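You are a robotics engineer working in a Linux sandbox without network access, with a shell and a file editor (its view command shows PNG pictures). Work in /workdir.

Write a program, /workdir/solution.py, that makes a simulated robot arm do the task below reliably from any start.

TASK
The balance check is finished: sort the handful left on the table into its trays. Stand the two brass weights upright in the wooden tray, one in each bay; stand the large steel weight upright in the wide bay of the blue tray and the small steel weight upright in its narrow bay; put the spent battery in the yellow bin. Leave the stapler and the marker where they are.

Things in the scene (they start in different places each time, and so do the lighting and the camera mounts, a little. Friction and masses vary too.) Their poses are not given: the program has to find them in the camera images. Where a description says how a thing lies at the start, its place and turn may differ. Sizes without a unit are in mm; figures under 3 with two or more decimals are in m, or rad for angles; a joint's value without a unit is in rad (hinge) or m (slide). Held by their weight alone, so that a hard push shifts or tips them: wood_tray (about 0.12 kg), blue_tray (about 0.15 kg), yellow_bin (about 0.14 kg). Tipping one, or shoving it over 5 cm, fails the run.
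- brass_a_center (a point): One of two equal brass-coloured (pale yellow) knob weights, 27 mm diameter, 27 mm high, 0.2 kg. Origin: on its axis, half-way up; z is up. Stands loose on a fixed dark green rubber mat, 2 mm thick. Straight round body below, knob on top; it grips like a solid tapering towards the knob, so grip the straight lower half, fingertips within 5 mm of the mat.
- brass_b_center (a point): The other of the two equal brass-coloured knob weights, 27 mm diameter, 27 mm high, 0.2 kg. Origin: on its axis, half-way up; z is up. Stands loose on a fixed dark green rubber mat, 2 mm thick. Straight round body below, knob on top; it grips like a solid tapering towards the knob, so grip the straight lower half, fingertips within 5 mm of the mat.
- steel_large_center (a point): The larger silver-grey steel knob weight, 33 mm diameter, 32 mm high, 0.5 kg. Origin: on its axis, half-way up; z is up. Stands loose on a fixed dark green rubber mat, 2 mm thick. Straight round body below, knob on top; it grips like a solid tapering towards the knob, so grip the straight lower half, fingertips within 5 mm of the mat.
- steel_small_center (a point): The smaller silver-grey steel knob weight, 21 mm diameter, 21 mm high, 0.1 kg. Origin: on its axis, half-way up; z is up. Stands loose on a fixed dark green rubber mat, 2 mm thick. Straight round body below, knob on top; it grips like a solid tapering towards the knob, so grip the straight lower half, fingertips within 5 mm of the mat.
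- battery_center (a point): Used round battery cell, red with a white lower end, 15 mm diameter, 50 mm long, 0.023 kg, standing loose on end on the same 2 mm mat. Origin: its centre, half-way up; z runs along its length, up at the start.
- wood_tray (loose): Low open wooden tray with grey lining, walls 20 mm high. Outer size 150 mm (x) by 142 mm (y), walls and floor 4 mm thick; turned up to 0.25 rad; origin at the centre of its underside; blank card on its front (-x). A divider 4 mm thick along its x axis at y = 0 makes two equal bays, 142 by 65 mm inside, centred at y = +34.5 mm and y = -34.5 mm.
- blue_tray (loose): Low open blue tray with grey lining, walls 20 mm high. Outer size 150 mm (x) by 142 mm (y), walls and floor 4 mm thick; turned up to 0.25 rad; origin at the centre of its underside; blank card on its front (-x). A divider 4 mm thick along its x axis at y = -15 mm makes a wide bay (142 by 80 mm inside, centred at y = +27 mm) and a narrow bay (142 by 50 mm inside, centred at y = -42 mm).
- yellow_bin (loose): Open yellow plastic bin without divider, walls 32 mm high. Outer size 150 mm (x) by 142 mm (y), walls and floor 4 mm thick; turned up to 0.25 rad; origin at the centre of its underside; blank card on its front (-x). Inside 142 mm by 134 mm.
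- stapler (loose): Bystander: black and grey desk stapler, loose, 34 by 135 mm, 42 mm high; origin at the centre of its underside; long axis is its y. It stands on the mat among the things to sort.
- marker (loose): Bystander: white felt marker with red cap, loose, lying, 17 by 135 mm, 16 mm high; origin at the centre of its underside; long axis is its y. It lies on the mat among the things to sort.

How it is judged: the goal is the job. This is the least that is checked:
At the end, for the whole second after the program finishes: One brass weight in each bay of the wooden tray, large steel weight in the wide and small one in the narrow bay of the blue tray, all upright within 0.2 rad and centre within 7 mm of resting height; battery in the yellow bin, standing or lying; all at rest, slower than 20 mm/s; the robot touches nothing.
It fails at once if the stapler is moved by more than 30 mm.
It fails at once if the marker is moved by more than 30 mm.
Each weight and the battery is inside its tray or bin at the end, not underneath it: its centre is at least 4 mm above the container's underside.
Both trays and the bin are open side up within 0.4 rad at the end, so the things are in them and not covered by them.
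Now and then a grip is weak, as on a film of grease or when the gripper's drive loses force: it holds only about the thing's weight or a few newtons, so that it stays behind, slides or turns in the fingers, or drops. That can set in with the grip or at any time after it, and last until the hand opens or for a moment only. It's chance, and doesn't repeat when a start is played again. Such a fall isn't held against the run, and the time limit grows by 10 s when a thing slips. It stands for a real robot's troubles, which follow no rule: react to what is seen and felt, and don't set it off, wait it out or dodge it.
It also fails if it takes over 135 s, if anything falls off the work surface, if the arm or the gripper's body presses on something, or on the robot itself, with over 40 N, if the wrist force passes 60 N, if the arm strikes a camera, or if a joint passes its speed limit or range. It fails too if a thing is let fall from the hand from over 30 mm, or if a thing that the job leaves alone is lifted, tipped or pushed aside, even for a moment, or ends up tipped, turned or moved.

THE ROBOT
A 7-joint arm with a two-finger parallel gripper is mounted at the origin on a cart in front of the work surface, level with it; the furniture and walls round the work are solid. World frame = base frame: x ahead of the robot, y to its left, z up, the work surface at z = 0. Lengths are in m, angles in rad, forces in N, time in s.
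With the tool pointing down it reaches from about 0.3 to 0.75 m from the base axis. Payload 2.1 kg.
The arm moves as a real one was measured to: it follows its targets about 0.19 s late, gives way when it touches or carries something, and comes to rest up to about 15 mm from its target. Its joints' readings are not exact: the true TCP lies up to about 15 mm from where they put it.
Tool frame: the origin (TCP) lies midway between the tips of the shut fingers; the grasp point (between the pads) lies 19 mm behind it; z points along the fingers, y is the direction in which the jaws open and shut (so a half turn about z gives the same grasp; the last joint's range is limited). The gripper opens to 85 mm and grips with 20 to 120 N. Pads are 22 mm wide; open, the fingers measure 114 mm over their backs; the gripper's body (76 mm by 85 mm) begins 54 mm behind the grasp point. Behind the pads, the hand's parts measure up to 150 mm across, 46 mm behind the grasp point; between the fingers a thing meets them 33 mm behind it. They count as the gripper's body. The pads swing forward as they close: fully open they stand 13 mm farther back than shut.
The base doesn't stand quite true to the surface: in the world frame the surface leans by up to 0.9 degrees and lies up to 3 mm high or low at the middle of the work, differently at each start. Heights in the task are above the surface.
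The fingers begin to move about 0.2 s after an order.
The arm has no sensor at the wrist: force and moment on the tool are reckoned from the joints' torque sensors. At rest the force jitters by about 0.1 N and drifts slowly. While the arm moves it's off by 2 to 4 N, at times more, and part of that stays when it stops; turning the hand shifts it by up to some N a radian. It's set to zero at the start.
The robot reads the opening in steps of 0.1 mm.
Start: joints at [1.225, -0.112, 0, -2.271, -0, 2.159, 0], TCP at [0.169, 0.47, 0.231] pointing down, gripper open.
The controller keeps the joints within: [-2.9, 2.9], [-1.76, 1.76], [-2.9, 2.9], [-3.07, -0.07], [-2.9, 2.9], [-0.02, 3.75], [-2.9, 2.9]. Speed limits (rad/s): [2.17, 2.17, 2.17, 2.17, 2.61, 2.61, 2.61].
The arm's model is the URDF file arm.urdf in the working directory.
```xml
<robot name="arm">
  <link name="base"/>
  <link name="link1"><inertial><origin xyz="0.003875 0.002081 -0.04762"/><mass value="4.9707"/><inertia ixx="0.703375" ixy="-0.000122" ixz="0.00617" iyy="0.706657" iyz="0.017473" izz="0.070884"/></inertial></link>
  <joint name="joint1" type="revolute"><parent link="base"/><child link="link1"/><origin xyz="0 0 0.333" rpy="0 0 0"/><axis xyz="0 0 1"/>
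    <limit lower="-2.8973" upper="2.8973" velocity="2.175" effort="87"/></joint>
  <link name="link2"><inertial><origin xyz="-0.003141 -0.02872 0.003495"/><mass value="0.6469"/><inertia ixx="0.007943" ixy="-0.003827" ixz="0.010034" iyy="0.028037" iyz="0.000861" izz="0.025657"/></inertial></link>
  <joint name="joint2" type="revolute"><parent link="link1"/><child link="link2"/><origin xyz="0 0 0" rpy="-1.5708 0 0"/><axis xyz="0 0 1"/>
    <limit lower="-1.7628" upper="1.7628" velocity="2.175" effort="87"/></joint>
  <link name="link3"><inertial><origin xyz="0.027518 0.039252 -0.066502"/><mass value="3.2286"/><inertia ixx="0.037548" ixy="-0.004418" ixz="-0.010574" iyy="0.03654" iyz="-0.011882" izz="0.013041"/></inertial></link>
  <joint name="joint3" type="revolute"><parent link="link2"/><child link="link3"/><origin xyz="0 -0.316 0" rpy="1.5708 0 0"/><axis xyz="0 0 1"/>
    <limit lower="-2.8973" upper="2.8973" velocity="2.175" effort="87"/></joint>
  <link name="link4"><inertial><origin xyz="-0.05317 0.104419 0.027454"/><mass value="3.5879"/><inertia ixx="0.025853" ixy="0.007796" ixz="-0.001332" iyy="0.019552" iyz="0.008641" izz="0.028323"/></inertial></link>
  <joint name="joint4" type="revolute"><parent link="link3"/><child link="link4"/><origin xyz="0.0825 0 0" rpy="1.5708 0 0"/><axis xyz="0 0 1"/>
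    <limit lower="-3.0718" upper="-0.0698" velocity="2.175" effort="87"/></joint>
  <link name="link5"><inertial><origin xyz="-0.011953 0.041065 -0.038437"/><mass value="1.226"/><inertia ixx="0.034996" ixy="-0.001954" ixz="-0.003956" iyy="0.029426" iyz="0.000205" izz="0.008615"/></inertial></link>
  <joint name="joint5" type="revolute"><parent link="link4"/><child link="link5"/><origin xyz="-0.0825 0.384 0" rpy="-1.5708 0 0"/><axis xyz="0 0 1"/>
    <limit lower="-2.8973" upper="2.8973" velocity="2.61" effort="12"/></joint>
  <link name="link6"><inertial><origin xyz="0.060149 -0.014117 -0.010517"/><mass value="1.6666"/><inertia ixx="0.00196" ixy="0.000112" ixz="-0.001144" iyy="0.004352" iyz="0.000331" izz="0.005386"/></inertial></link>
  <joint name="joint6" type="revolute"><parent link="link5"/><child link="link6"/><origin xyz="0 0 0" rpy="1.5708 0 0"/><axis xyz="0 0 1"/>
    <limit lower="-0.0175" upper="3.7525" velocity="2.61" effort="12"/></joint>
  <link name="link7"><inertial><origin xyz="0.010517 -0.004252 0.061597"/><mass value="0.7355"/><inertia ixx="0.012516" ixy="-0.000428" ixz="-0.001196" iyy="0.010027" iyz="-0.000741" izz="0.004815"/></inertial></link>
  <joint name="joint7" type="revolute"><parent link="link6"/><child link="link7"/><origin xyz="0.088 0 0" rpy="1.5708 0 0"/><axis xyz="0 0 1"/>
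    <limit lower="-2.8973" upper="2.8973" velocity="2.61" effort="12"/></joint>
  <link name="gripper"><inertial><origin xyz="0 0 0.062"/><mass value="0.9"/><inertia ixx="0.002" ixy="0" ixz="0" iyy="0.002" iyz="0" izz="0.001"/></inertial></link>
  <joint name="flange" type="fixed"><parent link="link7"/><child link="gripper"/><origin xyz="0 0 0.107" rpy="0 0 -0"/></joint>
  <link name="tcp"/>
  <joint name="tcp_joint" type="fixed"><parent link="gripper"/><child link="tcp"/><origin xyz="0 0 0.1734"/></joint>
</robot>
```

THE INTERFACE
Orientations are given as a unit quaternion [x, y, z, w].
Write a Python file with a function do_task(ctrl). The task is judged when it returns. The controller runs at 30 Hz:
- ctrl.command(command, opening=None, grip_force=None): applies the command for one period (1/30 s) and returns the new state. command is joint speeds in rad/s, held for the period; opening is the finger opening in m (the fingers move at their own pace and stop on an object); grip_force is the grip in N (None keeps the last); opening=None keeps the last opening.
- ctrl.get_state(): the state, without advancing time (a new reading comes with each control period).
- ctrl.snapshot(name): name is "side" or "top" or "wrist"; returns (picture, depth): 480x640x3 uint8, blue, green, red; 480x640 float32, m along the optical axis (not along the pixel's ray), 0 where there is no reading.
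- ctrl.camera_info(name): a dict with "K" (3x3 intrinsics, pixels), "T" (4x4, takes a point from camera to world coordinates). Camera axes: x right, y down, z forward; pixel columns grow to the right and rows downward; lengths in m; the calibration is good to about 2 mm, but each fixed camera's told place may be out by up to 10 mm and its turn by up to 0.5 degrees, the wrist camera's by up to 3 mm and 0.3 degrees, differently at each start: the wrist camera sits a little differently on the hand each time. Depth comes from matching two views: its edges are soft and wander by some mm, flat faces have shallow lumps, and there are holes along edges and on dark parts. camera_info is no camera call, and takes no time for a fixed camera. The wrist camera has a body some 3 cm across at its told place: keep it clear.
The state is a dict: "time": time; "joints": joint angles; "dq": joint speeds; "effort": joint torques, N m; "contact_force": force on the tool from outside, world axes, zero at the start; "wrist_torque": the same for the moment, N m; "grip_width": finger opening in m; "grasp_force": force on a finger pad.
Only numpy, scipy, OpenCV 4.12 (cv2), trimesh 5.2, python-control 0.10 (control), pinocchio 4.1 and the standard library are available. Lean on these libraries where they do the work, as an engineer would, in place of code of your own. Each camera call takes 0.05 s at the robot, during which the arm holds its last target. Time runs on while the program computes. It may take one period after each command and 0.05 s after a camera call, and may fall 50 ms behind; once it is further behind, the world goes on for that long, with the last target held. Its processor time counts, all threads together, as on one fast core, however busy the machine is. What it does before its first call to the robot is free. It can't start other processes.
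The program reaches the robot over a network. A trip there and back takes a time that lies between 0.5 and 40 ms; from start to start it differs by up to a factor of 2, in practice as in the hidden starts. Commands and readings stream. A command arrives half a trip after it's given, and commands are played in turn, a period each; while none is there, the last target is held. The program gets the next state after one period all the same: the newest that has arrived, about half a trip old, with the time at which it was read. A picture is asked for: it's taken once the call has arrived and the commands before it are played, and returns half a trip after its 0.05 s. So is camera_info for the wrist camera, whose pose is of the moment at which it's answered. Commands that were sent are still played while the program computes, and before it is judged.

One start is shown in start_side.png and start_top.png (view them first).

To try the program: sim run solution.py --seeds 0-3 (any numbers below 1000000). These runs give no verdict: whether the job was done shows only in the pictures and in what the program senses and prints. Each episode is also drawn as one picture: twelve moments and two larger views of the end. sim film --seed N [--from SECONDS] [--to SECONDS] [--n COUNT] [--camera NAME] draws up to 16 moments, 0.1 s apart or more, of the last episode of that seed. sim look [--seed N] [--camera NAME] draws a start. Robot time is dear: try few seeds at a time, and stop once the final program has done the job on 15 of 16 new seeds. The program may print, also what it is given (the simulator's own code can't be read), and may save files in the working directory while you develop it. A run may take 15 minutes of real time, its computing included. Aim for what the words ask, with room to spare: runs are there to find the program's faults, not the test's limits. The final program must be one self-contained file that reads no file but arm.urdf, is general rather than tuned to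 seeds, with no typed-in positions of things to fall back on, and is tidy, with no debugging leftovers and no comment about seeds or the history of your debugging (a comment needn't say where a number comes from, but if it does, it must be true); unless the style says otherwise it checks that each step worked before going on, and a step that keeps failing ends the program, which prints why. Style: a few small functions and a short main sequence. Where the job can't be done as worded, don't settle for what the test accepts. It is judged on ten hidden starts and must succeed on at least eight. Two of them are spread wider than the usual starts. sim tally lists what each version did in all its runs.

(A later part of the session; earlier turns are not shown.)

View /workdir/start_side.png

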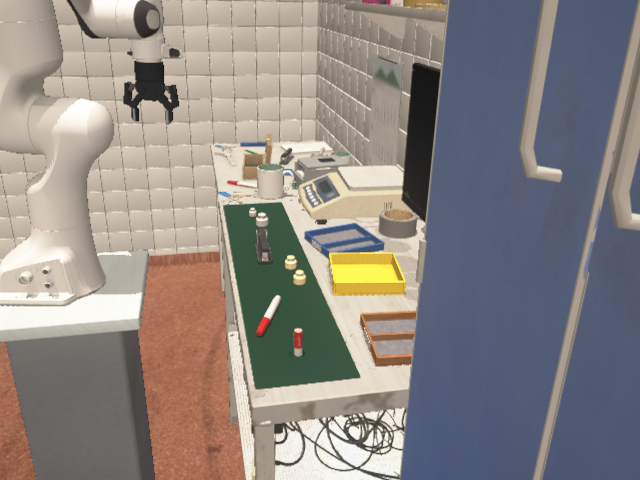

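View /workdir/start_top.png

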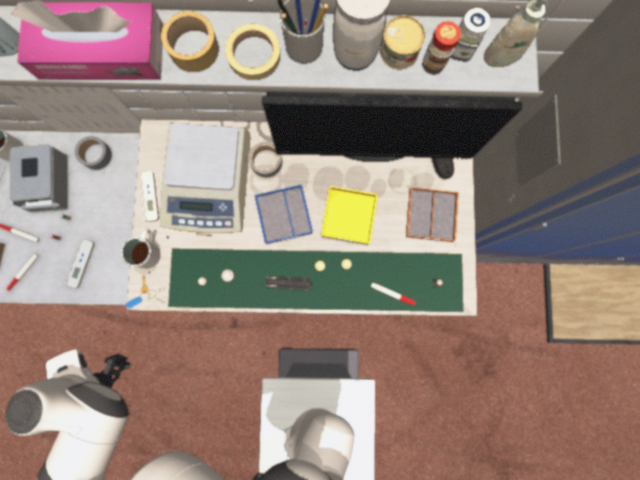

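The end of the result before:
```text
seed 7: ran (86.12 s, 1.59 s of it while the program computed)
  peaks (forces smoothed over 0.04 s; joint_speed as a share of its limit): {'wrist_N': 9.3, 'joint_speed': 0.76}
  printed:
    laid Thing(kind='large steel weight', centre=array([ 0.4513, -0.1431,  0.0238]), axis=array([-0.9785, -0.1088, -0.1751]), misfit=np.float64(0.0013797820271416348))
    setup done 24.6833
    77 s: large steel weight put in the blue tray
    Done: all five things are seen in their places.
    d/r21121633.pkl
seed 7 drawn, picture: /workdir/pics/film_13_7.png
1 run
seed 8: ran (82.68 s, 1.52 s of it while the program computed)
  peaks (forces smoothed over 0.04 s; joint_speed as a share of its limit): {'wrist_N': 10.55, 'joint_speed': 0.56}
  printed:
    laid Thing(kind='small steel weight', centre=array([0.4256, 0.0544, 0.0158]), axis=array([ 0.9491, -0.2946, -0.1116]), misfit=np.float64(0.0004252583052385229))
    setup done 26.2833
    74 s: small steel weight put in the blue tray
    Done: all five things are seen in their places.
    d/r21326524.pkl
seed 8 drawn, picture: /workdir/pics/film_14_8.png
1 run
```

```bash
cd /workdir; python plot.py d/r21326524.pkl 20 75 | grep -v -e fit_box -e survey| cut -c1-220;  python plot.py d/r21121633.pkl 20 78 | grep -v -e fit_box -e survey| cut -c1-220
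```

View /workdir/m.png

View /workdir/pics/film_13_7.png

```text
26.3 look_at Thing(kind='small steel weight', centre=([0.4256, 0.0544, 0.0158]), axis=([ 0.9491, -0.2946, -0.1116]), misfit=(0.0004252583052385229))
32.7 roomiest ([ 0.4289,  0.0467,  0.0009, -0.2677,  0.    ])
32.7 plan_route ([[ 0.4289,  0.0467,  0.0759, -0.2677,  0.    ]])
35.0 look_at Thing(kind='small steel weight', centre=([0.4246, 0.0543, 0.0149]), axis=([ 0.9423, -0.3044, -0.1394]), misfit=(0.0004100052412927442))
32.7 pick (0.0017340285895510853)
37.9 plan_route ([[ 0.4521,  0.0311,  0.0509, -1.5022,  0.    ]])
44.4 look_at Thing(kind='small steel weight', centre=([0.4549, 0.0304, 0.0153]), axis=([ 0.0295, -0.9824, -0.1843]), misfit=(0.0004280755461740347))
44.4 roomiest ([ 0.4549,  0.0322,  0.0048,  1.6008, -0.1853])
44.4 plan_route ([[0.4549, 0.0322, 0.0798, 1.6008, 0.    ]])
48.1 look_at Thing(kind='small steel weight', centre=([0.4538, 0.0334, 0.0155]), axis=([ 0.029 , -0.9869, -0.1588]), misfit=(0.0006095957148935182))
44.4 pick (0.0017340285895510853)
51.1 plan_route ([[0.4071, 0.0031, 0.0653, 0.0075, 0.    ]])
61.9 look_at Thing(kind='small steel weight', centre=([0.4205, 0.0052, 0.0167]), axis=([0., 0., 1.]), misfit=(0.000487927718006663))
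32.7 stand_up Thing(kind='small steel weight', centre=([0.4205, 0.0052, 0.0167]), axis=([0., 0., 1.]), misfit=(0.000487927718006663))
61.9 roomiest ([ 0.4205,  0.0052,  0.0062, -0.7376,  0.    ])
61.9 plan_route ([[ 0.4205,  0.0052,  0.0812, -0.7376,  0.    ]])
63.6 look_at Thing(kind='small steel weight', centre=([0.4198, 0.0043, 0.0166]), axis=([0., 0., 1.]), misfit=(0.0004597238752369613))
61.9 pick (0.0017340285895510853)
66.5 roomiest ([ 0.6397, -0.3251,  0.0119, -1.3332,  0.    ])
66.5 plan_route ([[ 0.6397, -0.3251,  0.0619, -1.3332,  0.    ]])
74.0 look_at Thing(kind='small steel weight', centre=([ 0.6366, -0.32  ,  0.0198]), axis=([0., 0., 1.]), misfit=(0.00043708864633187596))
66.5 place None
24.7 look_at Thing(kind='large steel weight', centre=([ 0.4513, -0.1431,  0.0238]), axis=([-0.9785, -0.1088, -0.1751]), misfit=(0.0013797820271416348))
31.1 roomiest ([ 0.456 , -0.1528,  0.0023, -0.4532,  0.    ])
31.1 plan_route ([[ 0.5333,  0.28  ,  0.0773,  0.    ,  0.    ],       [ 0.5333, -0.1528,  0.0773, -0.4532,  0.    ],       [ 0.456 , -0.1528,  0.0773, -0.4532,  0.    ]])
34.3 look_at Thing(kind='large steel weight', centre=([ 0.4549, -0.1453,  0.0215]), axis=([ 0.6105, -0.7168, -0.3368]), misfit=(0.0004452319595901894))
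31.1 pick (0.0008278604282843712)
38.5 plan_route ([[ 0.4518, -0.1933,  0.0732, -1.9751,  0.    ]])
45.6 look_at Thing(kind='large steel weight', centre=([ 0.4543, -0.1937,  0.0214]), axis=([-0.3576, -0.8586, -0.3674]), misfit=(0.00041989931272758965))
45.6 roomiest ([ 0.4557, -0.1905,  0.0049,  1.1762, -0.3762])
45.6 plan_route ([[ 0.4557, -0.1905,  0.0799,  1.1762,  0.    ]])
49.3 look_at Thing(kind='large steel weight', centre=([ 0.4541, -0.191 ,  0.0218]), axis=([-0.3287, -0.8475, -0.4168]), misfit=(0.0007512172336055686))
45.6 pick (0.0008278604282843712)
53.0 plan_route ([[ 0.4068, -0.1933,  0.0654, -0.4436,  0.    ]])
64.2 look_at Thing(kind='large steel weight', centre=([ 0.4225, -0.1977,  0.0217]), axis=([0., 0., 1.]), misfit=(0.0005381726900993062))
31.1 stand_up Thing(kind='large steel weight', centre=([ 0.4225, -0.1977,  0.0217]), axis=([0., 0., 1.]), misfit=(0.0005381726900993062))
64.2 roomiest ([ 0.4225, -0.1977,  0.0057, -1.3377,  0.    ])
64.2 plan_route ([[ 0.4225, -0.1977,  0.0807, -1.3377,  0.    ]])
66.1 look_at Thing(kind='large steel weight', centre=([ 0.4223, -0.1985,  0.0214]), axis=([0., 0., 1.]), misfit=(0.0005248606202916736))
64.2 pick (0.0008278604282843712)
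69.2 roomiest ([ 0.6564,  0.0455,  0.0182, -1.3883,  0.    ])
69.2 plan_route ([[ 0.5333, -0.1985,  0.0682, -1.3395,  0.    ],       [ 0.5333,  0.0455,  0.0682, -1.3883,  0.    ],       [ 0.6564,  0.0455,  0.0682, -1.3883,  0.    ]])
77.2 look_at Thing(kind='large steel weight', centre=([0.6548, 0.0482, 0.0294]), axis=([0., 0., 1.]), misfit=(0.0005514461915810017))
69.2 place None
```

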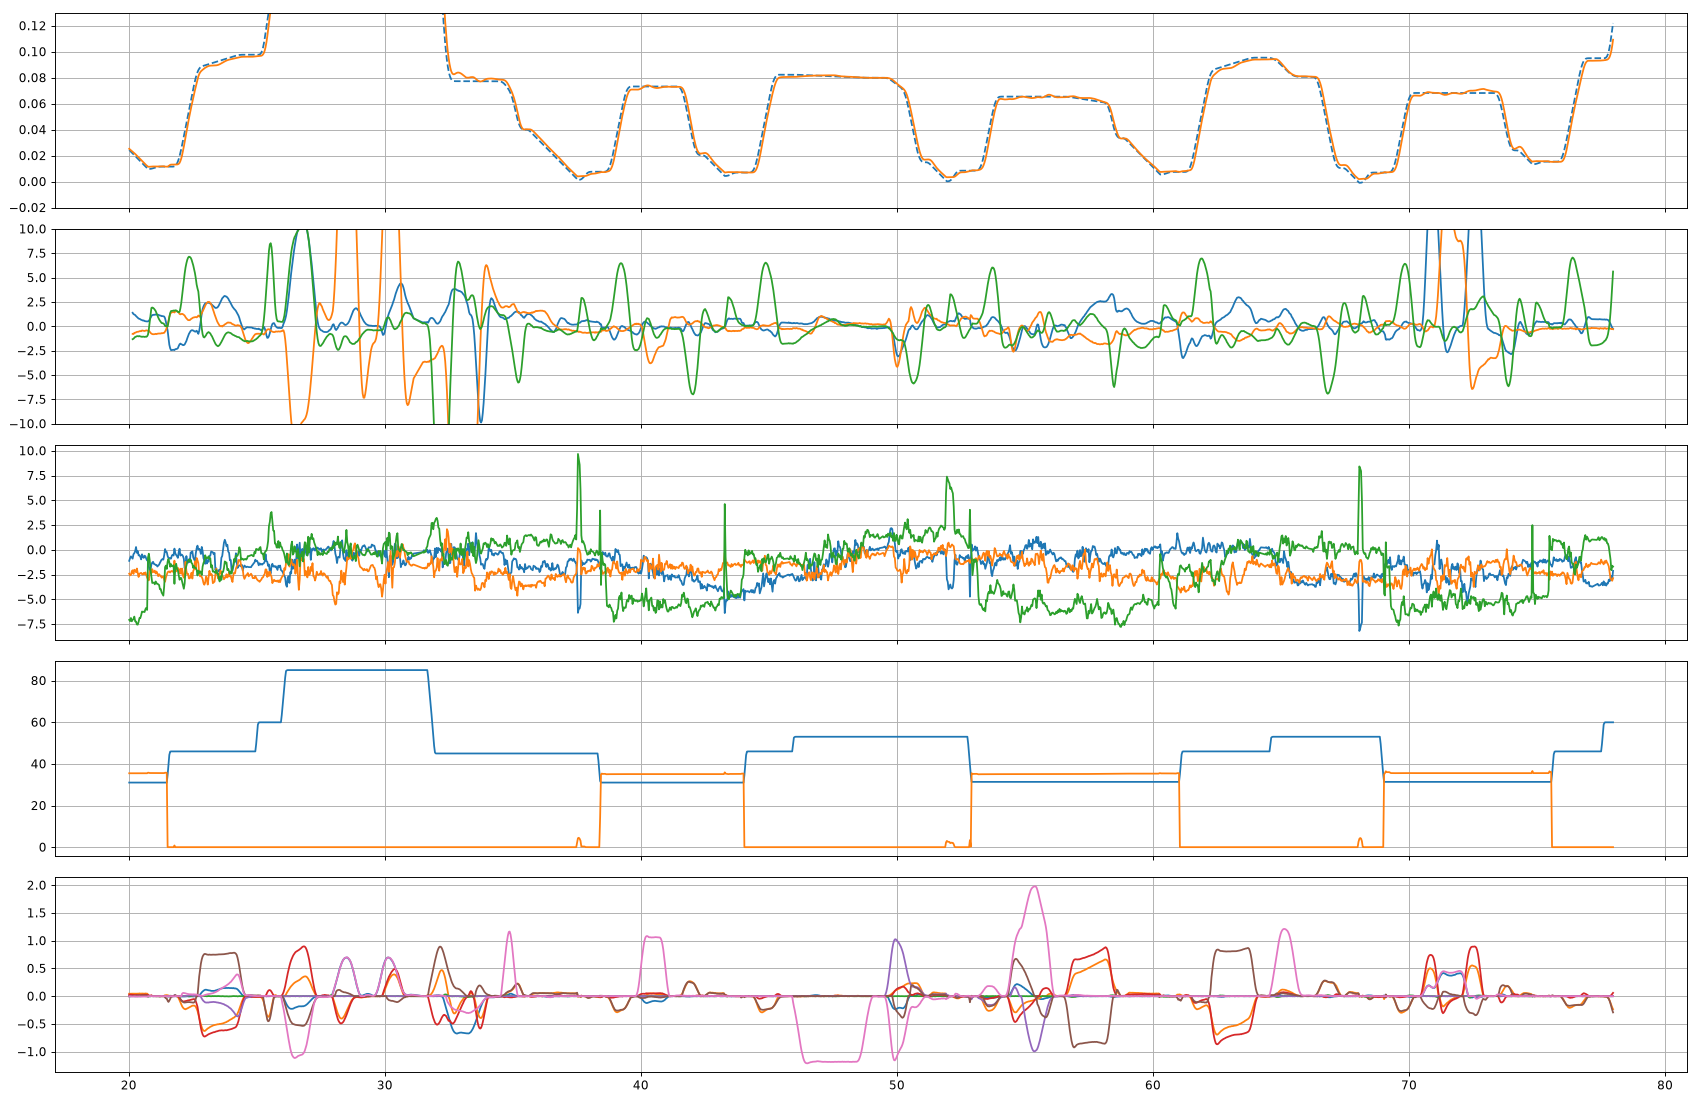

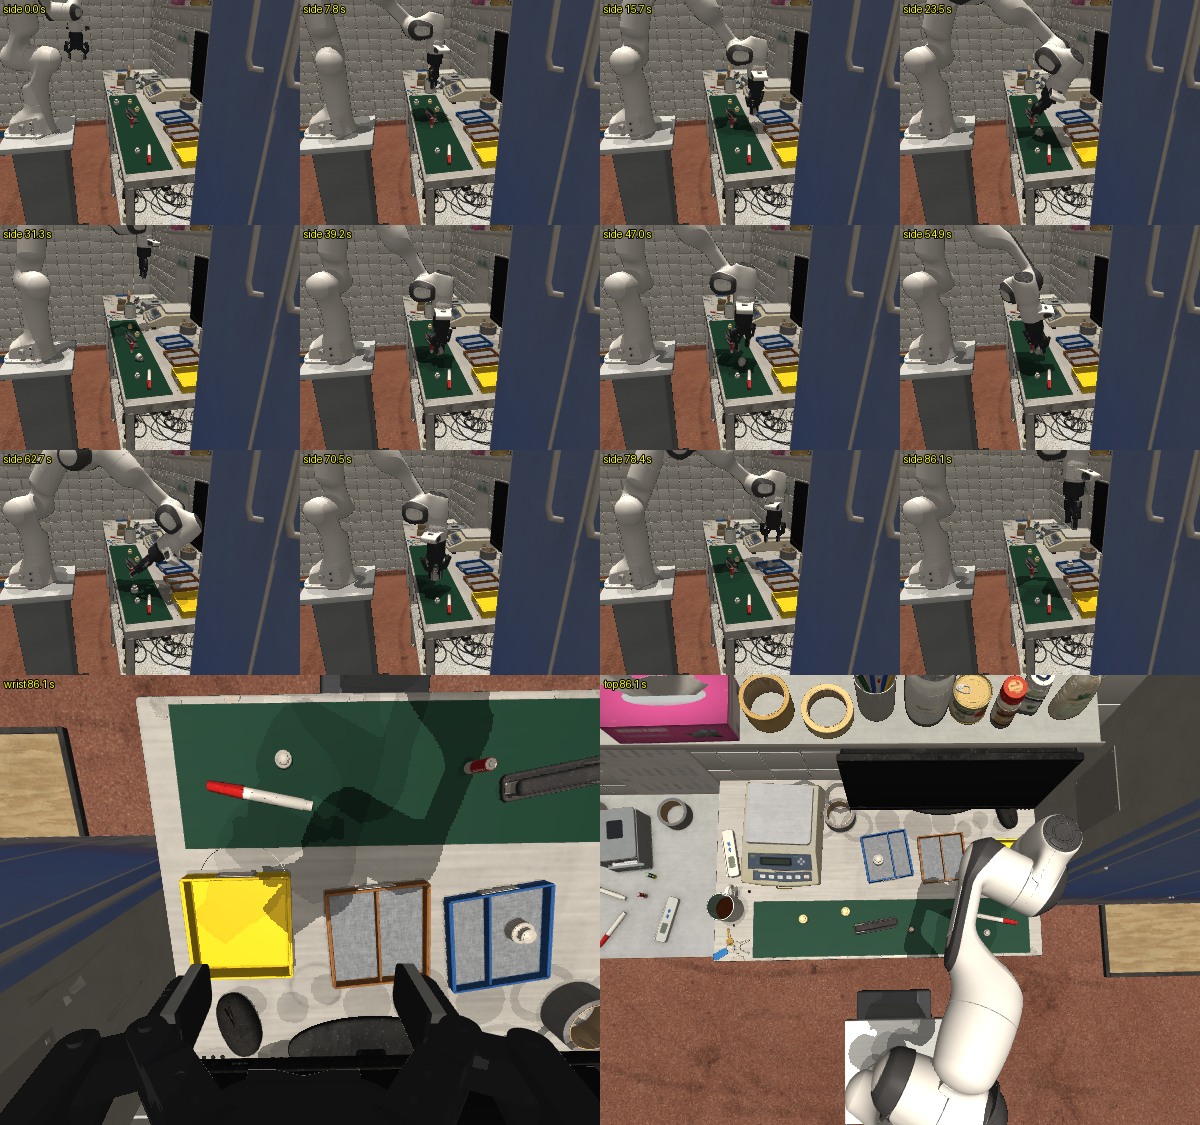

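```bash
cd /workdir; python - <<'E'
s=open('solution.py').read()
def rep(a,b):
    global s
    assert a in s,a
    s=s.replace(a,b)
def cut(a,b,new):
    global s
    i=s.index(a);j=s.index(b,i) if b else len(s);s=s[:i]+new+s[j:]
rep('''    if arm.pose[2] < route[0, 2]:
        arm.move_z(route[0, 2], watch=watch)
''','''    if arm.pose[2] < route[0, 2]:
        arm.rise(route[0, 2], watch=watch)
''')
rep('''    def touch_down(self''','''    def rise(self, z, speed=NEAR_SPEED, watch=None):
        """Go straight up, and there point the hand down if it leans."""
        self.move([at_height(self.pose, z), np.r_[self.pose[:2], z, self.pose[3], 0]], speed, watch)

    def touch_down(self''')
rep('''    def move_z(self, z, speed=NEAR_SPEED, watch=None):
        self.move(at_height(self.pose, z), speed, watch)
''','''    def move_z(self, z):
        self.move(at_height(self.pose, z), NEAR_SPEED)
''')
rep("arm.move_z(0.14, CARRY_SPEED)","arm.rise(0.14, CARRY_SPEED)")
rep("    arm.move([at_height(spot, spot[2] + 0.07), np.r_[spot[:2], spot[2] + 0.08, spot[3], 0]], NEAR_SPEED)\n","    arm.rise(spot[2] + 0.08)\n")
cut('    fits = []\n','def find_things','''    sample = thinned(points, 200)
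    kinds = {name: kind for name, kind in KINDS.items() if 0.55 < width / kind.diameter < 1.7}
    fits = [fit_thing(sample, name, floor, None) for name, kind in kinds.items() if abs(top - kind.height) < 0.004]
    if all(thing.misfit > GOOD_FIT for thing in fits):
        fits += [fit_thing(sample, name, floor, heading) for name, kind in kinds.items()
                 if -0.003 < top - kind.diameter < 0.005 and red == (name == "battery")
                 for heading in np.arange(8) * np.pi / 4]
    return min(fits, key=lambda thing: thing.misfit, default=None)


''')
rep('''    """Centre, axis and misfit of a thing standing (heading None) or lying, perhaps knob down."""''','''    """Fit a thing that stands (heading None) or lies, perhaps knob down, to the points."""''')
rep("    return fit.x[:3], axis(fit.x), np.mean(abs(fit.fun))","    return Thing(name, fit.x[:3], axis(fit.x), np.mean(abs(fit.fun)))")
rep("thing.misfit < 0.001 or not cropped and thing.misfit < 0.0014","thing.misfit < GOOD_FIT or not cropped and thing.misfit < FAIR_FIT")
rep("MAX_FAILURES = 4","GOOD_FIT, FAIR_FIT = 0.001, 0.0014  # mean distance of the seen points from a known shape\nREACH = 0.79\nLAST_SURVEY = 122.0  # s; any later, a closing survey would risk the time limit\nMAX_FAILURES = 4")
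rep('''            if all(apart(thing.centre, other.centre) > 0.024 for other in self.things):
''','''            if reach(thing.centre) < REACH + 0.02 and all(apart(thing.centre, other.centre) > 0.024 for other in self.things):
''')
rep('''            if reach(thing.centre) < REACH + 0.02 and all(apart(thing.centre, other.centre) > 0.024 for other in self.things):
''','''            if all(apart(thing.centre, other.centre) > 0.024 for other in self.things):
''')
rep("loose = [thing for thing in self.things if thing.kind == kind]","loose = [thing for thing in self.things if thing.kind == kind and radius(thing.centre) < REACH]")
rep('"""The things of a kind that are not needed where they are."""','"""The things of a kind that are within reach and not needed where they are."""')
rep('''def bearing(place):
    return np.arctan2(place[1], place[0])


''','')
rep('''def apart(a, b):
    return np.linalg.norm(a[..., :2] - b[:2], axis=-1)


''','')
rep('''class Arm:''','''def apart(a, b):
    """Distance as seen from above."""
    return np.linalg.norm(a[..., :2] - b[:2], axis=-1)


def radius(place):
    return np.hypot(place[0], place[1])


def bearing(place):
    return np.arctan2(place[1], place[0])


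class Arm:''')
rep("np.linalg.norm(thing.centre[:2]) > 0.68","radius(thing.centre) > 0.68")
rep('''    """The pose with the most room round the hand, turned no more than is useful."""
    return max(poses, key=lambda pose: room(obstacles, pose, opening) - 0.003 * abs(pose[3] - preferred_yaw))
''','''    """The pose with the most room round the hand, turned and stretched no more than is useful."""
    return max(poses, key=lambda pose: room(obstacles, pose, opening) - 0.003 * abs(pose[3] - preferred_yaw)
               - max(radius(pose) - REACH + 0.02, 0))
''')
rep('''put in the {job.box}")
''','''put in the {job.box}")
            if arm.state["time"] > LAST_SURVEY:
                print("Done: each thing was seen in its place; no time is left for a closing survey.")
                return
''')
rep("    reach = np.array([0.02, 0.02, 0.005, 1.5, 0.25])","    leeway = np.array([0.02, 0.02, 0.005, 1.5, 0.25])")
rep("bounds=(start - reach, start + reach), x_scale=reach","bounds=(start - leeway, start + leeway), x_scale=leeway")
open('solution.py','w').write(s)
E
export OMP_NUM_THREADS=1; sed -i 's/L=ld.load(.d\/r20535188.pkl.)/import sys;L=ld.load(sys.argv[1])/' a10.py; for f in d/r20535188.pkl d/r21121633.pkl d/r21326524.pkl; do python a10.py $f | grep weight; echo; done; python a8.py d/r19*.pkl d/r201*.pkl d/r202*.pkl; cat solution.py
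```

```text
33.8 0.14s small steel weight [ 0.4395 -0.1679  0.0161] head -1.67 dip 0.35 fit 0.41
49.2 0.09s large steel weight [0.4145 0.2011 0.0257] head 1.09 dip 0.33 fit 0.46
52.3 0.08s large steel weight [0.4225 0.1972 0.0227] head 1.13 dip 0.42 fit 0.86
53.8 0.12s large steel weight [0.4196 0.1886 0.0205] head 1.06 dip 0.36 fit 0.64
55.3 0.11s small steel weight [ 0.4399 -0.1768  0.013 ] head -1.46 dip 0.37 fit 0.72
57.2 0.11s small steel weight [ 0.4393 -0.1667  0.0157] head -1.67 dip 0.37 fit 0.45
72.9 0.07s large steel weight [0.4143 0.1984 0.0264] head 1.04 dip 0.39 fit 0.72
85.0 0.08s large steel weight [0.4227 0.1956 0.0227] head 1.14 dip 0.42 fit 0.87
86.5 0.13s large steel weight [0.4193 0.1879 0.021 ] head 1.05 dip 0.34 fit 0.70
86.5 0.13s small steel weight [ 0.4474 -0.1712  0.0159] head -1.72 dip 0.14 fit 0.54
88.0 0.11s small steel weight [ 0.4391 -0.178   0.0128] head -1.63 dip 0.09 fit 0.76
90.7 0.07s small steel weight [ 0.437  -0.1684  0.0155] head -1.72 dip 0.04 fit 0.57
120.2 0.07s large steel weight [0.4121 0.1953 0.0262] head 1.13 dip 0.39 fit 0.69
128.3 0.09s large steel weight [0.4228 0.1938 0.0222] head 1.07 dip 0.44 fit 0.84
129.8 0.08s large steel weight [0.4192 0.1849 0.0205] head 1.04 dip 0.37 fit 0.73
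136.2 0.08s large steel weight [0.4136 0.196  0.0249] head 1.10 dip 0.39 fit 0.70
144.3 0.08s large steel weight [0.4232 0.1915 0.0224] head 1.02 dip 0.37 fit 0.87

24.7 0.12s large steel weight [ 0.456  -0.1449  0.0226] head -0.86 dip 0.33 fit 0.41
27.6 0.13s large steel weight [ 0.4536 -0.1527  0.0193] head -0.71 dip 0.36 fit 0.99
29.4 0.13s large steel weight [ 0.4635 -0.1462  0.0218] head -0.85 dip 0.38 fit 0.70
34.3 0.12s large steel weight [ 0.4548 -0.1453  0.0214] head -0.87 dip 0.36 fit 0.44
45.6 0.12s large steel weight [ 0.4543 -0.1937  0.0215] head -1.97 dip 0.37 fit 0.41
49.3 0.11s large steel weight [ 0.4541 -0.191   0.0218] head -1.94 dip 0.43 fit 0.75

26.3 0.08s small steel weight [0.4256 0.0545 0.0159] head -0.30 dip 0.10 fit 0.44
29.2 0.08s small steel weight [0.4328 0.0548 0.011 ] head -0.32 dip 0.17 fit 0.67
35.0 0.07s small steel weight [0.4246 0.0543 0.015 ] head -0.31 dip 0.14 fit 0.41
44.4 0.07s small steel weight [0.4548 0.0304 0.0154] head -1.53 dip 0.19 fit 0.44
48.1 0.08s small steel weight [0.4536 0.0334 0.0155] head -1.58 dip 0.13 fit 0.59

d/r19615933.pkl 0.14 ['brass', 'large', 'batte', 'small', 'brass'] [ 0.3635 -0.412 ] [0.5344 0.4234]
d/r19798234.pkl 0.21 ['brass', 'batte', 'small', 'brass', 'large'] [ 0.3619 -0.4165] [0.5324 0.4223]
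d/r19798541.pkl 0.19 ['small', 'brass', 'brass', 'batte', 'large'] [ 0.3638 -0.4138] [0.5342 0.4245]
d/r19834489.pkl 0.21 ['small', 'batte', 'brass', 'brass', 'large'] [ 0.3611 -0.4168] [0.5324 0.4216]
 Thing(kind='large steel weight', centre=array([ 0.5005, -0.0878,  0.0249]), axis=array([0., 0., 1.]), misfit=np.float64(0.0009170748971896631))
 Thing(kind='small steel weight', centre=array([ 0.5997, -0.2455,  0.0208]), axis=array([0., 0., 1.]), misfit=np.float64(0.0009141757078474039))
d/r20176446.pkl 0.3 ['brass', 'brass', 'batte', 'large', 'small'] [ 0.3617 -0.4157] [0.5327 0.4231]
d/r20180281.pkl 0.17 ['batte', 'large', 'brass', 'brass', 'small'] [ 0.3594 -0.4151] [0.53   0.4244]
d/r20200774.pkl 0.19 ['brass', 'small', 'brass', 'large', 'batte'] [ 0.3637 -0.4191] [0.5335 0.3944]
mat h [1.8347 1.8632 1.9546 2.0428 2.0686]
wooden tray [ 14. 122. 115.] [ 16. 153. 173.]
blue tray [107.  122.  127.5] [109. 179. 168.]
yellow bin [ 25. 199. 120.] [ 26. 248. 153.]
('battery', True) 43 [0.44] [0.6] [0.87]
('brass weight', True) 128 [0.44] [0.63] [0.88]
('large steel weight', True) 65 [0.51] [0.66] [0.92]
('small steel weight', True) 71 [0.41] [0.57] [0.91]
"""Sort four knob weights and a battery into their trays, by wrist camera and touch.

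A hand pose is [x, y, z, yaw, lean]: the TCP's place, the hand's turn about the vertical,
and its lean about the axis of the jaws (0: pointing down). A box pose is [x, y, z, yaw].
Places are in the frame that the joint readings give. That frame is a little warped, so
each thing and tray is measured again from close by, and heights are found by touch.
"""
from collections import deque, namedtuple

import cv2
import numpy as np
import pinocchio as pin
from scipy import ndimage
from scipy.optimize import least_squares

Kind = namedtuple("Kind", "diameter height knob mass")  # knob: its share of the diameter
Box = namedtuple("Box", "hue wall dividers")
Slot = namedtuple("Slot", "kind box y width")
Thing = namedtuple("Thing", "kind centre axis misfit")
View = namedtuple("View", "y points height hsv on_mat border")

KINDS = {"battery": Kind(0.015, 0.050, 1.0, 0.023),
         "large steel weight": Kind(0.033, 0.032, 0.62, 0.5),
         "brass weight": Kind(0.027, 0.027, 0.62, 0.2),
         "small steel weight": Kind(0.021, 0.021, 0.62, 0.1)}
BOXES = {"wooden tray": Box((6, 19), 0.020, [0.0]),
         "blue tray": Box((98, 118), 0.020, [-0.015]),
         "yellow bin": Box((22, 36), 0.032, [])}
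SLOTS = [Slot("battery", "yellow bin", 0.0, 0.134),
         Slot("large steel weight", "blue tray", 0.027, 0.080),
         Slot("brass weight", "wooden tray", 0.0345, 0.065),
         Slot("brass weight", "wooden tray", -0.0345, 0.065),
         Slot("small steel weight", "blue tray", -0.042, 0.050)]
BOX_HALF = np.array([0.073, 0.069])  # to the middle of the walls
BOX_FLOOR, MAT = 0.004, 0.002
SURVEY_POSES = [np.array([0.54, y, 0.30, 0.0, 0.0]) for y in (0.28, 0.0, -0.28)]
UP = np.array([0.0, 0.0, 1.0])
DT = 1 / 30
FULL_OPEN = 0.085
FREE_SPEED, CARRY_SPEED, NEAR_SPEED, TOUCH_SPEED = 0.40, 0.22, 0.10, 0.02
TURN_SPEED, LEAN_SPEED = 1.2, 0.65
RIGHTING_LEAN = 1.05  # lifts a lying weight's knob well past the point where it tips onto its base
GOOD_FIT, FAIR_FIT = 0.001, 0.0014  # mean distance of the seen points from a known shape
REACH = 0.79
LAST_SURVEY = 122.0  # s; any later, a closing survey would risk the time limit
MAX_FAILURES = 4  # for one slot, or for one search

# The arm's compliance and joint friction, fitted to a logged run.
HAND_STIFFNESS, HAND_DAMPING = np.repeat([418, 15.5], 3), np.repeat([44, 2.3], 3)
JOINT_STIFFNESS = np.diag([18.6, 23.7, 34.8, 15.4, 41.7, 27.9, 13.6])
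JOINT_DAMPING = np.diag([3.1, 6.7, 2.6, 3.7, 3.0, 2.5, 1.8])
FRICTION = np.array([0.55, 0.88, 0.62, 0.75, 0.64, 0.89, 0.46])
TORQUE_OFFSET = np.array([0.1, -0.53, 0.09, -0.2, 0.0, 0.0, 0.07])
ROTOR_INERTIA = 0.07 * np.eye(7)


class StepFailed(Exception):
    """A step did not have its intended result."""


# ---------------------------------------------------------------- moving

def rotation(pose):
    return pin.rpy.rpyToMatrix(np.pi, pose[4], pose[3])


def at_height(pose, z):
    return np.r_[pose[:2], z, pose[3:]]


def apart(a, b):
    """Distance as seen from above."""
    return np.linalg.norm(a[..., :2] - b[:2], axis=-1)


def radius(place):
    return np.hypot(place[0], place[1])


def bearing(place):
    return np.arctan2(place[1], place[0])


class Arm:
    """Follows hand poses, making up for the arm's lag, friction and load."""

    def __init__(self, ctrl):
        self.ctrl = ctrl
        self.model = pin.buildModelFromUrdf("arm.urdf")
        self.data = self.model.createData()
        self.state = ctrl.get_state()
        self.target = np.array(self.state["joints"])
        self.wanted = deque([self.target] * 5, maxlen=5)  # the readings trail by four periods
        self.trim, self.drag = np.zeros(7), np.zeros(7)
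        self.opening, self.grip_force, self.load = FULL_OPEN, 20.0, 0.0
        hand = self.hand()
        self.pose = np.r_[hand.translation, pin.rpy.matrixToRpy(hand.rotation)[2], 0.0]

    def hand(self, q=None):
        """The TCP's frame at joints q, by default the measured ones."""
        pin.framesForwardKinematics(self.model, self.data, self.state["joints"] if q is None else q)
        return self.data.oMf[self.model.getFrameId("tcp")].copy()

    def jacobian(self, q, frame):
        return pin.computeFrameJacobian(self.model, self.data, q, self.model.getFrameId(frame),
                                        pin.LOCAL_WORLD_ALIGNED)

    def solve(self, pose):
        """Joints for a nearby pose, with the elbow kept in the vertical plane."""
        q = self.wanted[-1]
        for _ in range(3):
            hand = self.hand(q)
            error = np.r_[pose[:3] - hand.translation, pin.log3(rotation(pose) @ hand.rotation.T), -q[2]]
            q = q + np.linalg.solve(np.vstack([self.jacobian(q, "tcp"), np.eye(7)[2]]), error)
        return q

    def step(self, pose):
        """Head for a nearby pose for one control period."""
        self.pose = np.array(pose)
        self.wanted.append(self.solve(pose))
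        due, _, older, last, q = self.wanted
        speed, acceleration = (q - last) / DT, (q - 2 * last + older) / DT ** 2
        error = np.clip(due - self.state["joints"], -0.01, 0.01)
        self.trim = np.clip(self.trim + 1.5 * error * DT, -0.04, 0.04)
        self.drag = np.clip(self.drag + (speed + error) * DT / 0.002, -1, 1)
        jac = self.jacobian(q, "gripper")
        torque = ((pin.crba(self.model, self.data, q) + ROTOR_INERTIA) @ acceleration
                  + (jac.T * HAND_DAMPING @ jac + JOINT_DAMPING) @ speed
                  + 0.9 * FRICTION * self.drag + TORQUE_OFFSET + jac[2] * 9.81 * self.load)
        lead = np.linalg.solve(jac.T * HAND_STIFFNESS @ jac + JOINT_STIFFNESS, torque)
        command = (q + lead + 0.4 * error + self.trim - self.target) / DT
        command /= max(1.0, *abs(command) / (0.85 * self.model.velocityLimit))
        self.target = self.target + command * DT
        self.state = self.ctrl.command(command, opening=self.opening, grip_force=self.grip_force)

    def wait(self, seconds):
        for _ in range(round(seconds / DT)):
            self.step(self.pose)

    def move(self, poses, speed, watch=None):
        """Pass smoothly through the poses, and brake as soon as watch() turns true."""
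        corners = np.vstack([self.pose, poses])
        durations = np.linalg.norm(np.diff(corners, axis=0) / ([speed] * 3 + [TURN_SPEED, LEAN_SPEED]), axis=1)
        times = np.r_[0, np.cumsum(durations)]
        window = np.hanning(25 if speed > CARRY_SPEED else 17)[1:-1]
        window /= window.sum()
        recent = deque([self.pose] * len(window), maxlen=len(window))
        for t in np.arange(DT, times[-1] + DT, DT):
            if watch and watch():
                break
            recent.append([np.interp(t, times, column) for column in corners.T])
            self.step(window @ np.array(recent))
        for _ in window:
            recent.append(recent[-1])
            self.step(window @ np.array(recent))

    def move_z(self, z):
        self.move(at_height(self.pose, z), NEAR_SPEED)

    def rise(self, z, speed=NEAR_SPEED, watch=None):
        """Go straight up, and there point the hand down if it leans."""
        self.move([at_height(self.pose, z), np.r_[self.pose[:2], z, self.pose[3], 0]], speed, watch)

    def touch_down(self, lowest):
        """Creep down until something is felt, and return the TCP's height there."""
        forces = deque([self.state["contact_force"][2]], maxlen=15)
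        speed = 0.0
        while self.pose[2] > lowest:
            speed = min(speed + TOUCH_SPEED / 5, TOUCH_SPEED)
            self.step(at_height(self.pose, self.pose[2] - speed * DT))
            force, z = self.state["contact_force"][2], self.hand().translation[2]
            if force > np.median(forces) + 4.0 or z > self.pose[2] + 0.007:
                return z
            forces.append(force)
        raise StepFailed("felt no surface where one was seen")

    def set_fingers(self, opening):
        self.opening = opening
        self.wait(0.3 + abs(opening - self.state["grip_width"]) / 0.14)

    def empty(self):
        """Whether the closing fingers have got as far as they were told to."""
        return self.state["grip_width"] < self.opening + 0.001


# ---------------------------------------------------------------- seeing

def look(arm):
    """The wrist camera's points, without the hand, and their height above the table."""
    picture, depth = arm.ctrl.snapshot("wrist")
    info = arm.ctrl.camera_info("wrist")
    v, u = np.indices(depth.shape, dtype=np.float32)
    rays = cv2.transform(np.dstack([u, v, np.ones_like(u)]), np.linalg.inv(info["K"]))
    points = cv2.transform(rays * depth[..., None], info["T"][:3])
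    x, y, z = cv2.split(cv2.transform(points, arm.hand().inverse().homogeneous[:3]))
    hidden = np.uint8((depth > 0) & (z < 0.008) & (abs(x) < 0.045) & (abs(y) < 0.085))
    hidden[[0, -1]] = hidden[:, [0, -1]] = 1
    distance = cv2.distanceTransform(1 - hidden, cv2.DIST_L2, 3)
    kernel = np.ones((3, 3), np.uint8)
    jump = cv2.dilate(depth, kernel) - cv2.erode(np.where(depth > 0, depth, np.float32(9)), kernel)
    keep = (depth > 0) & (distance > 4) & (jump < 0.002 + 0.03 * depth) & (points[..., 2] > -0.04)
    hsv = balanced_hsv(picture[keep])
    on_mat = (hsv[:, 0] > 60) & (hsv[:, 0] < 92) & (hsv[:, 1] > 60)
    height = height_above_table(points[keep], on_mat)
    return View(arm.pose[1], points[keep], height, hsv, on_mat, distance[keep] < 7)


def balanced_hsv(colours):
    """Hue, saturation and value, with the light's tint (as seen on pale surfaces) taken out."""
    sample = colours[::50].astype(float)
    white = np.median(sample[sample.min(1) >= np.percentile(sample.min(1), 90)], axis=0)
    return cv2.cvtColor(cv2.transform(colours[None], np.diag(white.min() / white)), cv2.COLOR_BGR2HSV)[0]


def height_above_table(points, on_mat):
    """Heights over a plane that is sunk onto the lowest broad surface, allowing for the mat."""
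    z = points[::20, 2] - MAT * on_mat[::20]
    basis = np.c_[points[::20, :2], np.ones(len(z))].astype(float)
    plane = np.array([0, 0, np.percentile(z, 25)])
    for above in (0.008, 0.004, 0.003, 0.002, 0.002, 0.0015, 0.0015):
        near = (z - basis @ plane < above) & (z - basis @ plane > -2 * above)
        plane = np.linalg.lstsq(basis[near], z[near], rcond=None)[0]
    return points[:, 2] - points[:, :2] @ plane[:2] - plane[2]


def clusters(points, cell):
    """Index arrays of the groups of points that hang together as seen from above."""
    if len(points) == 0:
        return []
    cells = tuple(((points[:, :2] - points[:, :2].min(0)) / cell).astype(int).T)
    grid = np.zeros((cells[0].max() + 1, cells[1].max() + 1), bool)
    grid[cells] = True
    labels = ndimage.label(grid, np.ones((3, 3)))[0][cells]
    return [index for index, in ndimage.value_indices(labels).values()]


def thinned(points, count):
    return points[::len(points) // count + 1].astype(float)


def in_frame(points, pose):
    """The x and y of points in the frame of a box."""
    return (points[..., :2] - pose[:2]) @ pin.utils.rotate("z", float(pose[3]))[:2, :2]


def wall_distance(points, name, pose):
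    x, y = in_frame(points, pose).T
    outside = np.maximum(abs(x) - BOX_HALF[0], abs(y) - BOX_HALF[1])
< truncated lines 297-385 >
...[index], name, pose)
        index = index[(distance > 0.014) | (distance > 0.006) & ~has_colour(view.hsv[index], name)]
    things = []
    for group in clusters(view.points[index], 0.003):
        group = index[group]
        points = view.points[group]
        if len(group) < 60 or not 0.010 < max(cv2.minAreaRect(points[:, :2].copy())[1]) < 0.062:
            continue
        boxed = any(np.all(abs(in_frame(points.mean(0), pose)) < BOX_HALF) for pose in boxes.values())
        floor = np.median(points[:, 2] - view.height[group]) + (BOX_FLOOR if boxed else MAT)
        cropped = view.border[group].any() or abs(points[:, 1] - y).max() > reach - 0.002
        thing = identify(points, view.hsv[group], floor)
        if thing and (upright(thing) and thing.misfit < GOOD_FIT or not cropped and thing.misfit < FAIR_FIT):
            things.append(thing)
    return things


def skyline(view):
    """The highest point in each 5 mm square of all that rises from the table."""
    points = view.points[view.height > 0.010].astype(float)
    points = points[np.argsort(-points[:, 2])]
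    return points[np.unique(np.floor(points[:, :2] / 0.005) @ [1000, 1], return_index=True)[1]]


def nearest_part(points, view, views):
    """Those of a view's points that no other view saw from clearly nearer."""
    nearest = abs(points[:, 1:2] - [other.y for other in views]).min(1)
    return points[abs(points[:, 1] - view.y) < nearest + 0.015]


def upright(thing):
    return thing.axis[2] > 0.9


def floor_under(thing):
    kind = KINDS[thing.kind]
    return thing.centre[2] - (kind.height if upright(thing) else kind.diameter) / 2


def fills(thing, slot, boxes):
    x, y = in_frame(thing.centre, boxes[slot.box])
    return (thing.kind == slot.kind and (upright(thing) or thing.kind == "battery")
            and abs(x) < BOX_HALF[0] and abs(y - slot.y) < slot.width / 2)


class Scene:
    """Boxes, things and obstacles, as seen in one pass along the table."""

    def __init__(self, views):
        self.boxes = {name: find_box(views, name) for name in BOXES}
        self.obstacles = np.vstack([nearest_part(skyline(view), view, views) for view in views])
        mat = np.vstack([view.points[view.on_mat & (view.height < 0.005)] for view in views])
        self.mat_start, self.mat_end = np.percentile(mat[:, :2], [1, 99], axis=0)
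        self.things = []
        seen = [(abs(thing.centre[1] - view.y), thing)
                for view in views for thing in find_things(view, self.boxes, view.y, 0.3)]
        for _, thing in sorted(seen, key=lambda sighting: sighting[0]):
            if all(apart(thing.centre, other.centre) > 0.024 for other in self.things):
                self.things.append(thing)

    def remove(self, thing):
        self.things = [other for other in self.things if other is not thing]
        self.obstacles = self.without(thing)

    def add(self, thing):
        self.things.append(thing)
        kind = KINDS[thing.kind]
        turns = np.linspace(0, 2 * np.pi, 16)
        rim = np.c_[np.cos(turns) * kind.diameter, np.sin(turns) * kind.diameter, np.full(16, kind.height)] / 2
        self.obstacles = np.vstack([self.obstacles, thing.centre + rim])

    def without(self, thing):
        return self.obstacles[surface_distance(self.obstacles, KINDS[thing.kind], thing.centre, thing.axis) > 0.012]

    def open_slots(self):
        return [slot for slot in SLOTS if not any(fills(thing, slot, self.boxes) for thing in self.things)]

    def loose_things(self, kind):
        """The things of a kind that are within reach and not needed where they are."""
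        loose = [thing for thing in self.things if thing.kind == kind and radius(thing.centre) < REACH]
        for slot in SLOTS:
            holder = next((thing for thing in loose if fills(thing, slot, self.boxes)), None)
            loose = [thing for thing in loose if thing is not holder]
        return loose


# ---------------------------------------------------------------- keeping clear

def hand_gaps(obstacles, pose, opening):
    """For each nearby obstacle and each part of the hand: the gap beside it and the gap ahead of it."""
    parts = np.array([  # centre x, y; half size x, y; distance behind the fingertips
        [0, 0, 0.012, opening / 2 + 0.013, 0.0],      # fingers
        [0, 0, 0.020, opening / 2 + 0.032, 0.038],    # lower links
        [0, 0, 0.020, 0.075, 0.052],                  # upper links
        [0, 0, 0.044, 0.044, 0.070],                  # body and wrist
        [-0.06, 0, 0.042, 0.020, 0.122],              # camera
        [0.037, 0.037, 0.042, 0.042, 0.165]])         # lug on the wrist
    local = (obstacles[apart(obstacles, pose) < 0.14 + 0.2 * abs(pose[4])] - pose[:3]) @ rotation(pose)
    return (abs(local[:, None, :2] - parts[:, :2]) - parts[:, 2:4]).max(2), local[:, 2:] + parts[:, 4]


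def room(obstacles, pose, opening):
    return np.maximum(*hand_gaps(obstacles, pose, opening)).min(initial=0.025)


def roomiest(obstacles, poses, opening, preferred_yaw):
    """The pose with the most room round the hand, turned and stretched no more than is useful."""
    return max(poses, key=lambda pose: room(obstacles, pose, opening) - 0.003 * abs(pose[3] - preferred_yaw)
               - max(radius(pose) - REACH + 0.02, 0))


def plan_route(scene, start, goal, opening, clearance):
    """A level route to above the goal: short, and passing over as little as possible."""
    low = goal[2] - 0.06

    def rate(corners):
        poses = np.vstack([np.linspace(a, b, int(apart(a, b) / 0.015 + abs(a[3] - b[3]) / 0.3) + 2)
                           for a, b in zip(corners, corners[1:])])
        gaps = (hand_gaps(scene.obstacles, at_height(pose, low), opening) for pose in poses)
        climbs = np.array([-ahead[beside < 0.012].min(initial=0) for beside, ahead in gaps])
        return np.sum(1 + 100 * climbs), climbs.max(), corners[1:]

    lanes = np.linspace(scene.mat_start[0] + 0.06, scene.mat_end[0], 3)
    start = np.r_[start[:4], 0]
    routes = [np.array([start, [x, *start[1:]], [x, *goal[1:]], goal]) for x in lanes] + [np.array([start, goal])]
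    _, climb, corners = min(map(rate, routes), key=lambda rating: rating[0])
    corners[:, 2] = max(goal[2], low + climb + clearance)
    return corners


def travel(arm, scene, goal, speed, clearance=0.02, watch=None):
    """Rise as far as needed and go to the goal, or to straight above it."""
    route = plan_route(scene, arm.pose, goal, max(arm.opening, arm.state["grip_width"]), clearance)
    if arm.pose[2] < route[0, 2]:
        arm.rise(route[0, 2], watch=watch)
    arm.move(route, speed, watch)
    arm.wait(0.2)


# ---------------------------------------------------------------- the job

def survey(arm):
    """Let go, rise and look over the whole table, from the nearer end."""
    if arm.pose[2] < 0.14:
        arm.load, arm.opening = 0.0, min(arm.state["grip_width"] + 0.014, FULL_OPEN)
        arm.wait(0.3)
        arm.rise(0.14, CARRY_SPEED)
    arm.opening = FULL_OPEN
    views = []
    for pose in SURVEY_POSES[::1 if arm.pose[1] > 0 else -1]:
        arm.move(pose, FREE_SPEED)
        arm.wait(0.2)
        views.append(look(arm))
    return Scene(views)


def look_at(arm, scene, kind, place):
    """Measure from close by the thing that should be at a place."""
    things = [thing for thing in find_things(look(arm), scene.boxes, place[1], 0.09)
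              if thing.kind == kind and apart(thing.centre, place) < 0.045]
    if not things:
        raise StepFailed(f"the {kind} is not where it should be")
    return min(things, key=lambda thing: apart(thing.centre, place))


def pad_retreat(opening):
    """How far the fingertips stand behind the TCP; they swing on 57 mm links."""
    return 0.057 - np.sqrt(0.057 ** 2 - (opening / 2 - 0.005) ** 2)


def level_grasps(thing):
    """Hand poses for gripping a thing from straight above."""
    if upright(thing):
        turns = np.linspace(-2.1, 2.1, 29)
    else:
        turn = (bearing(thing.axis) - bearing(thing.centre)) % np.pi
        turns = [turn for turn in (turn, turn - np.pi) if abs(turn) < 2.1]
    return [np.r_[thing.centre[:2], floor_under(thing), bearing(thing.centre) + turn, 0] for turn in turns]


def righting_grasps(thing):
    """The hand pose square to a lying weight with the camera on the knob's side, if the arm can take it."""
    turn = (bearing(thing.axis) - bearing(thing.centre)) % (2 * np.pi) - np.pi
    if not 0.9 < abs(turn) < 2.5 or radius(thing.centre) > 0.68:
        return []
    lean = min(np.arcsin(thing.axis[2]), 0.0)
    place = thing.centre[:2] + 0.01 * lean * thing.axis[:2]
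    return [np.r_[place, floor_under(thing), bearing(thing.centre) + turn, lean]]


def pick(arm, scene, thing, grasps=level_grasps):
    """Grip a thing, and return how far the TCP is above the thing's underside."""
    kind, others = KINDS[thing.kind], scene.without(thing)
    arm.opening = opening = kind.diameter + 0.020
    grasp = roomiest(others, grasps(thing), opening, -0.8)
    tight = room(others, grasp, opening) < 0.005
    if tight:
        arm.opening = opening = kind.diameter + 0.012
    travel(arm, scene, np.r_[grasp[:2], grasp[2] + 0.075, grasp[3], 0], FREE_SPEED)
    seen = look_at(arm, scene, thing.kind, thing.centre)
    if upright(seen) != upright(thing) or not grasps(seen):
        raise StepFailed(f"the {thing.kind} does not lie as it seemed to")
    grasp = min(grasps(seen), key=lambda pose: abs(pose[3] - grasp[3]))
    floor = grasp[2] + 0.011 * abs(np.sin(grasp[4]))  # a leaning pad lands on its corner
    tall = thing.kind == "battery" and upright(thing)
    hold = 0.012 if tall else 0.002 - pad_retreat(kind.diameter)
    stop = floor + (hold if tall else 0.035 if tight else 0.005)
    arm.move([at_height(grasp, arm.pose[2] - 0.01), at_height(grasp, stop)], NEAR_SPEED)
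    if not tall:
        felt = arm.touch_down(floor - 0.018) + pad_retreat(opening)
        if felt > floor + 0.008:
            raise StepFailed(f"a finger met something beside the {thing.kind}")
        arm.move_z(felt + hold)
    # A light grip that stops short does not shoot a slipping, tapered weight out of the hand.
    arm.grip_force = 22 + 26 * kind.mass
    arm.set_fingers(kind.diameter - 0.008)
    if not -0.005 < arm.state["grip_width"] - kind.diameter < 0.002:
        raise StepFailed(f"the fingers did not close on the {thing.kind}")
    arm.load = kind.mass
    scene.remove(thing)
    return hold


def check_grip(arm, kind):
    if arm.empty():
        raise StepFailed(f"the {kind} slipped out of the hand")


def set_down(arm, scene, kind, spot, margin):
    """Lower the gripped thing, feeling for the floor from a margin above; let go, rise and find it."""
    arm.move([at_height(spot, arm.pose[2] - 0.005), at_height(spot, spot[2] + margin)], NEAR_SPEED, arm.empty)
    check_grip(arm, kind)
    arm.move_z(arm.touch_down(spot[2] - 0.02))
    arm.load = 0.0
    arm.set_fingers(KINDS[kind].diameter + 0.013)
    arm.rise(spot[2] + 0.08)
    arm.wait(0.1)
    thing = look_at(arm, scene, kind, spot)
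    scene.add(thing)
    return thing


def move_to_mat(arm, scene, thing, grasps, inset, turn, lean):
    """Put a fallen weight down again on a free part of the mat, with the hand turned and leant as given."""
    pick(arm, scene, thing, grasps)
    x, z = scene.mat_start[0] + inset, floor_under(thing) + 0.01 * lean
    ys = sorted(0.8 * np.linspace(scene.mat_start[1], scene.mat_end[1], 25), key=lambda y: abs(y - arm.pose[1]))
    spots = [np.array([x, y, z, bearing([x, y]) + turn, lean]) for y in ys]
    spot = max(spots, key=lambda pose: room(scene.obstacles, pose, FULL_OPEN))
    travel(arm, scene, np.r_[x, spot[1], z + 0.05, spot[3], 0], CARRY_SPEED, 0.03, arm.empty)
    return set_down(arm, scene, thing.kind, spot, 0.018)


def stand_up(arm, scene, thing):
    """Stand a fallen weight on the mat, first laying it where the hand can lean over with it."""
    if not any(room(scene.without(thing), pose, 0.05) > 0.005 for pose in righting_grasps(thing)):
        thing = move_to_mat(arm, scene, thing, level_grasps, 0.09, -np.pi / 2, 0.0)
    if not upright(thing) and righting_grasps(thing):
        thing = move_to_mat(arm, scene, thing, righting_grasps, 0.045, 0.0, RIGHTING_LEAN)
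    if not upright(thing):
        raise StepFailed(f"the {thing.kind} could not be stood up")
    return thing


def spot_in(slot, box, x, z, turn):
    """A hand pose in a slot, the jaws opening along the bay but for a turn."""
    place = box[:3] + pin.utils.rotate("z", float(box[3])) @ [x, slot.y, BOX_FLOOR + z]
    return np.r_[place, box[3] - np.pi / 2 + turn, 0]


def place(arm, scene, slot, hold):
    """Carry the gripped thing to its slot, set it down and see that it is there."""
    width, box = arm.state["grip_width"], scene.boxes[slot.box]
    spots = [spot_in(slot, box, x, hold, turn) for turn in (0, -0.3) for x in (-0.01, -0.03, 0.01, 0.03)]
    spot = roomiest(scene.obstacles, spots, width + 0.014, spots[0][3])
    travel(arm, scene, at_height(spot, spot[2] + 0.05), CARRY_SPEED, hold + 0.025, arm.empty)
    check_grip(arm, slot.kind)
    refit = fit_box(look(arm), slot.box, box)
    if refit is not None:
        spot = spot_in(slot, refit, in_frame(spot, box)[0], hold, spot[3] - spots[0][3])
        scene.boxes[slot.box] = refit
    # A weight that has slid down shows in the grip's width; the battery does not.
    may_have_slid = slot.kind == "battery" or arm.state["grip_width"] < width - 0.0005
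    thing = set_down(arm, scene, slot.kind, spot, 0.035 if may_have_slid else 0.009)
    if not fills(thing, slot, scene.boxes):
        raise StepFailed(f"the {slot.kind} does not stand in its place")


def fill(arm, scene, slot):
    loose = scene.loose_things(slot.kind)
    if not loose:
        raise StepFailed(f"no {slot.kind} is in sight")
    thing = min(loose, key=lambda thing: apart(thing.centre, arm.pose))
    if not upright(thing) and thing.kind != "battery":
        thing = stand_up(arm, scene, thing)
    place(arm, scene, slot, pick(arm, scene, thing))


def do_task(ctrl):
    arm = Arm(ctrl)
    failures = []
    while True:
        job = "survey"
        try:
            scene = survey(arm)
            if not scene.open_slots():
                print("Done: all five things are seen in their places.")
                return
            for job in sorted(scene.open_slots(), key=failures.count):
                fill(arm, scene, job)
                print(f"{arm.state['time']:.0f} s: {job.kind} put in the {job.box}")
            if arm.state["time"] > LAST_SURVEY:
                print("Done: each thing was seen in its place; no time is left for a closing survey.")
                return
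        except StepFailed as reason:
            print(f"{arm.state['time']:.0f} s: {reason}")
            failures.append(job)
            if failures.count(job) == MAX_FAILURES:
                print(f"Giving up after {MAX_FAILURES} tries: {reason}")
                return
```

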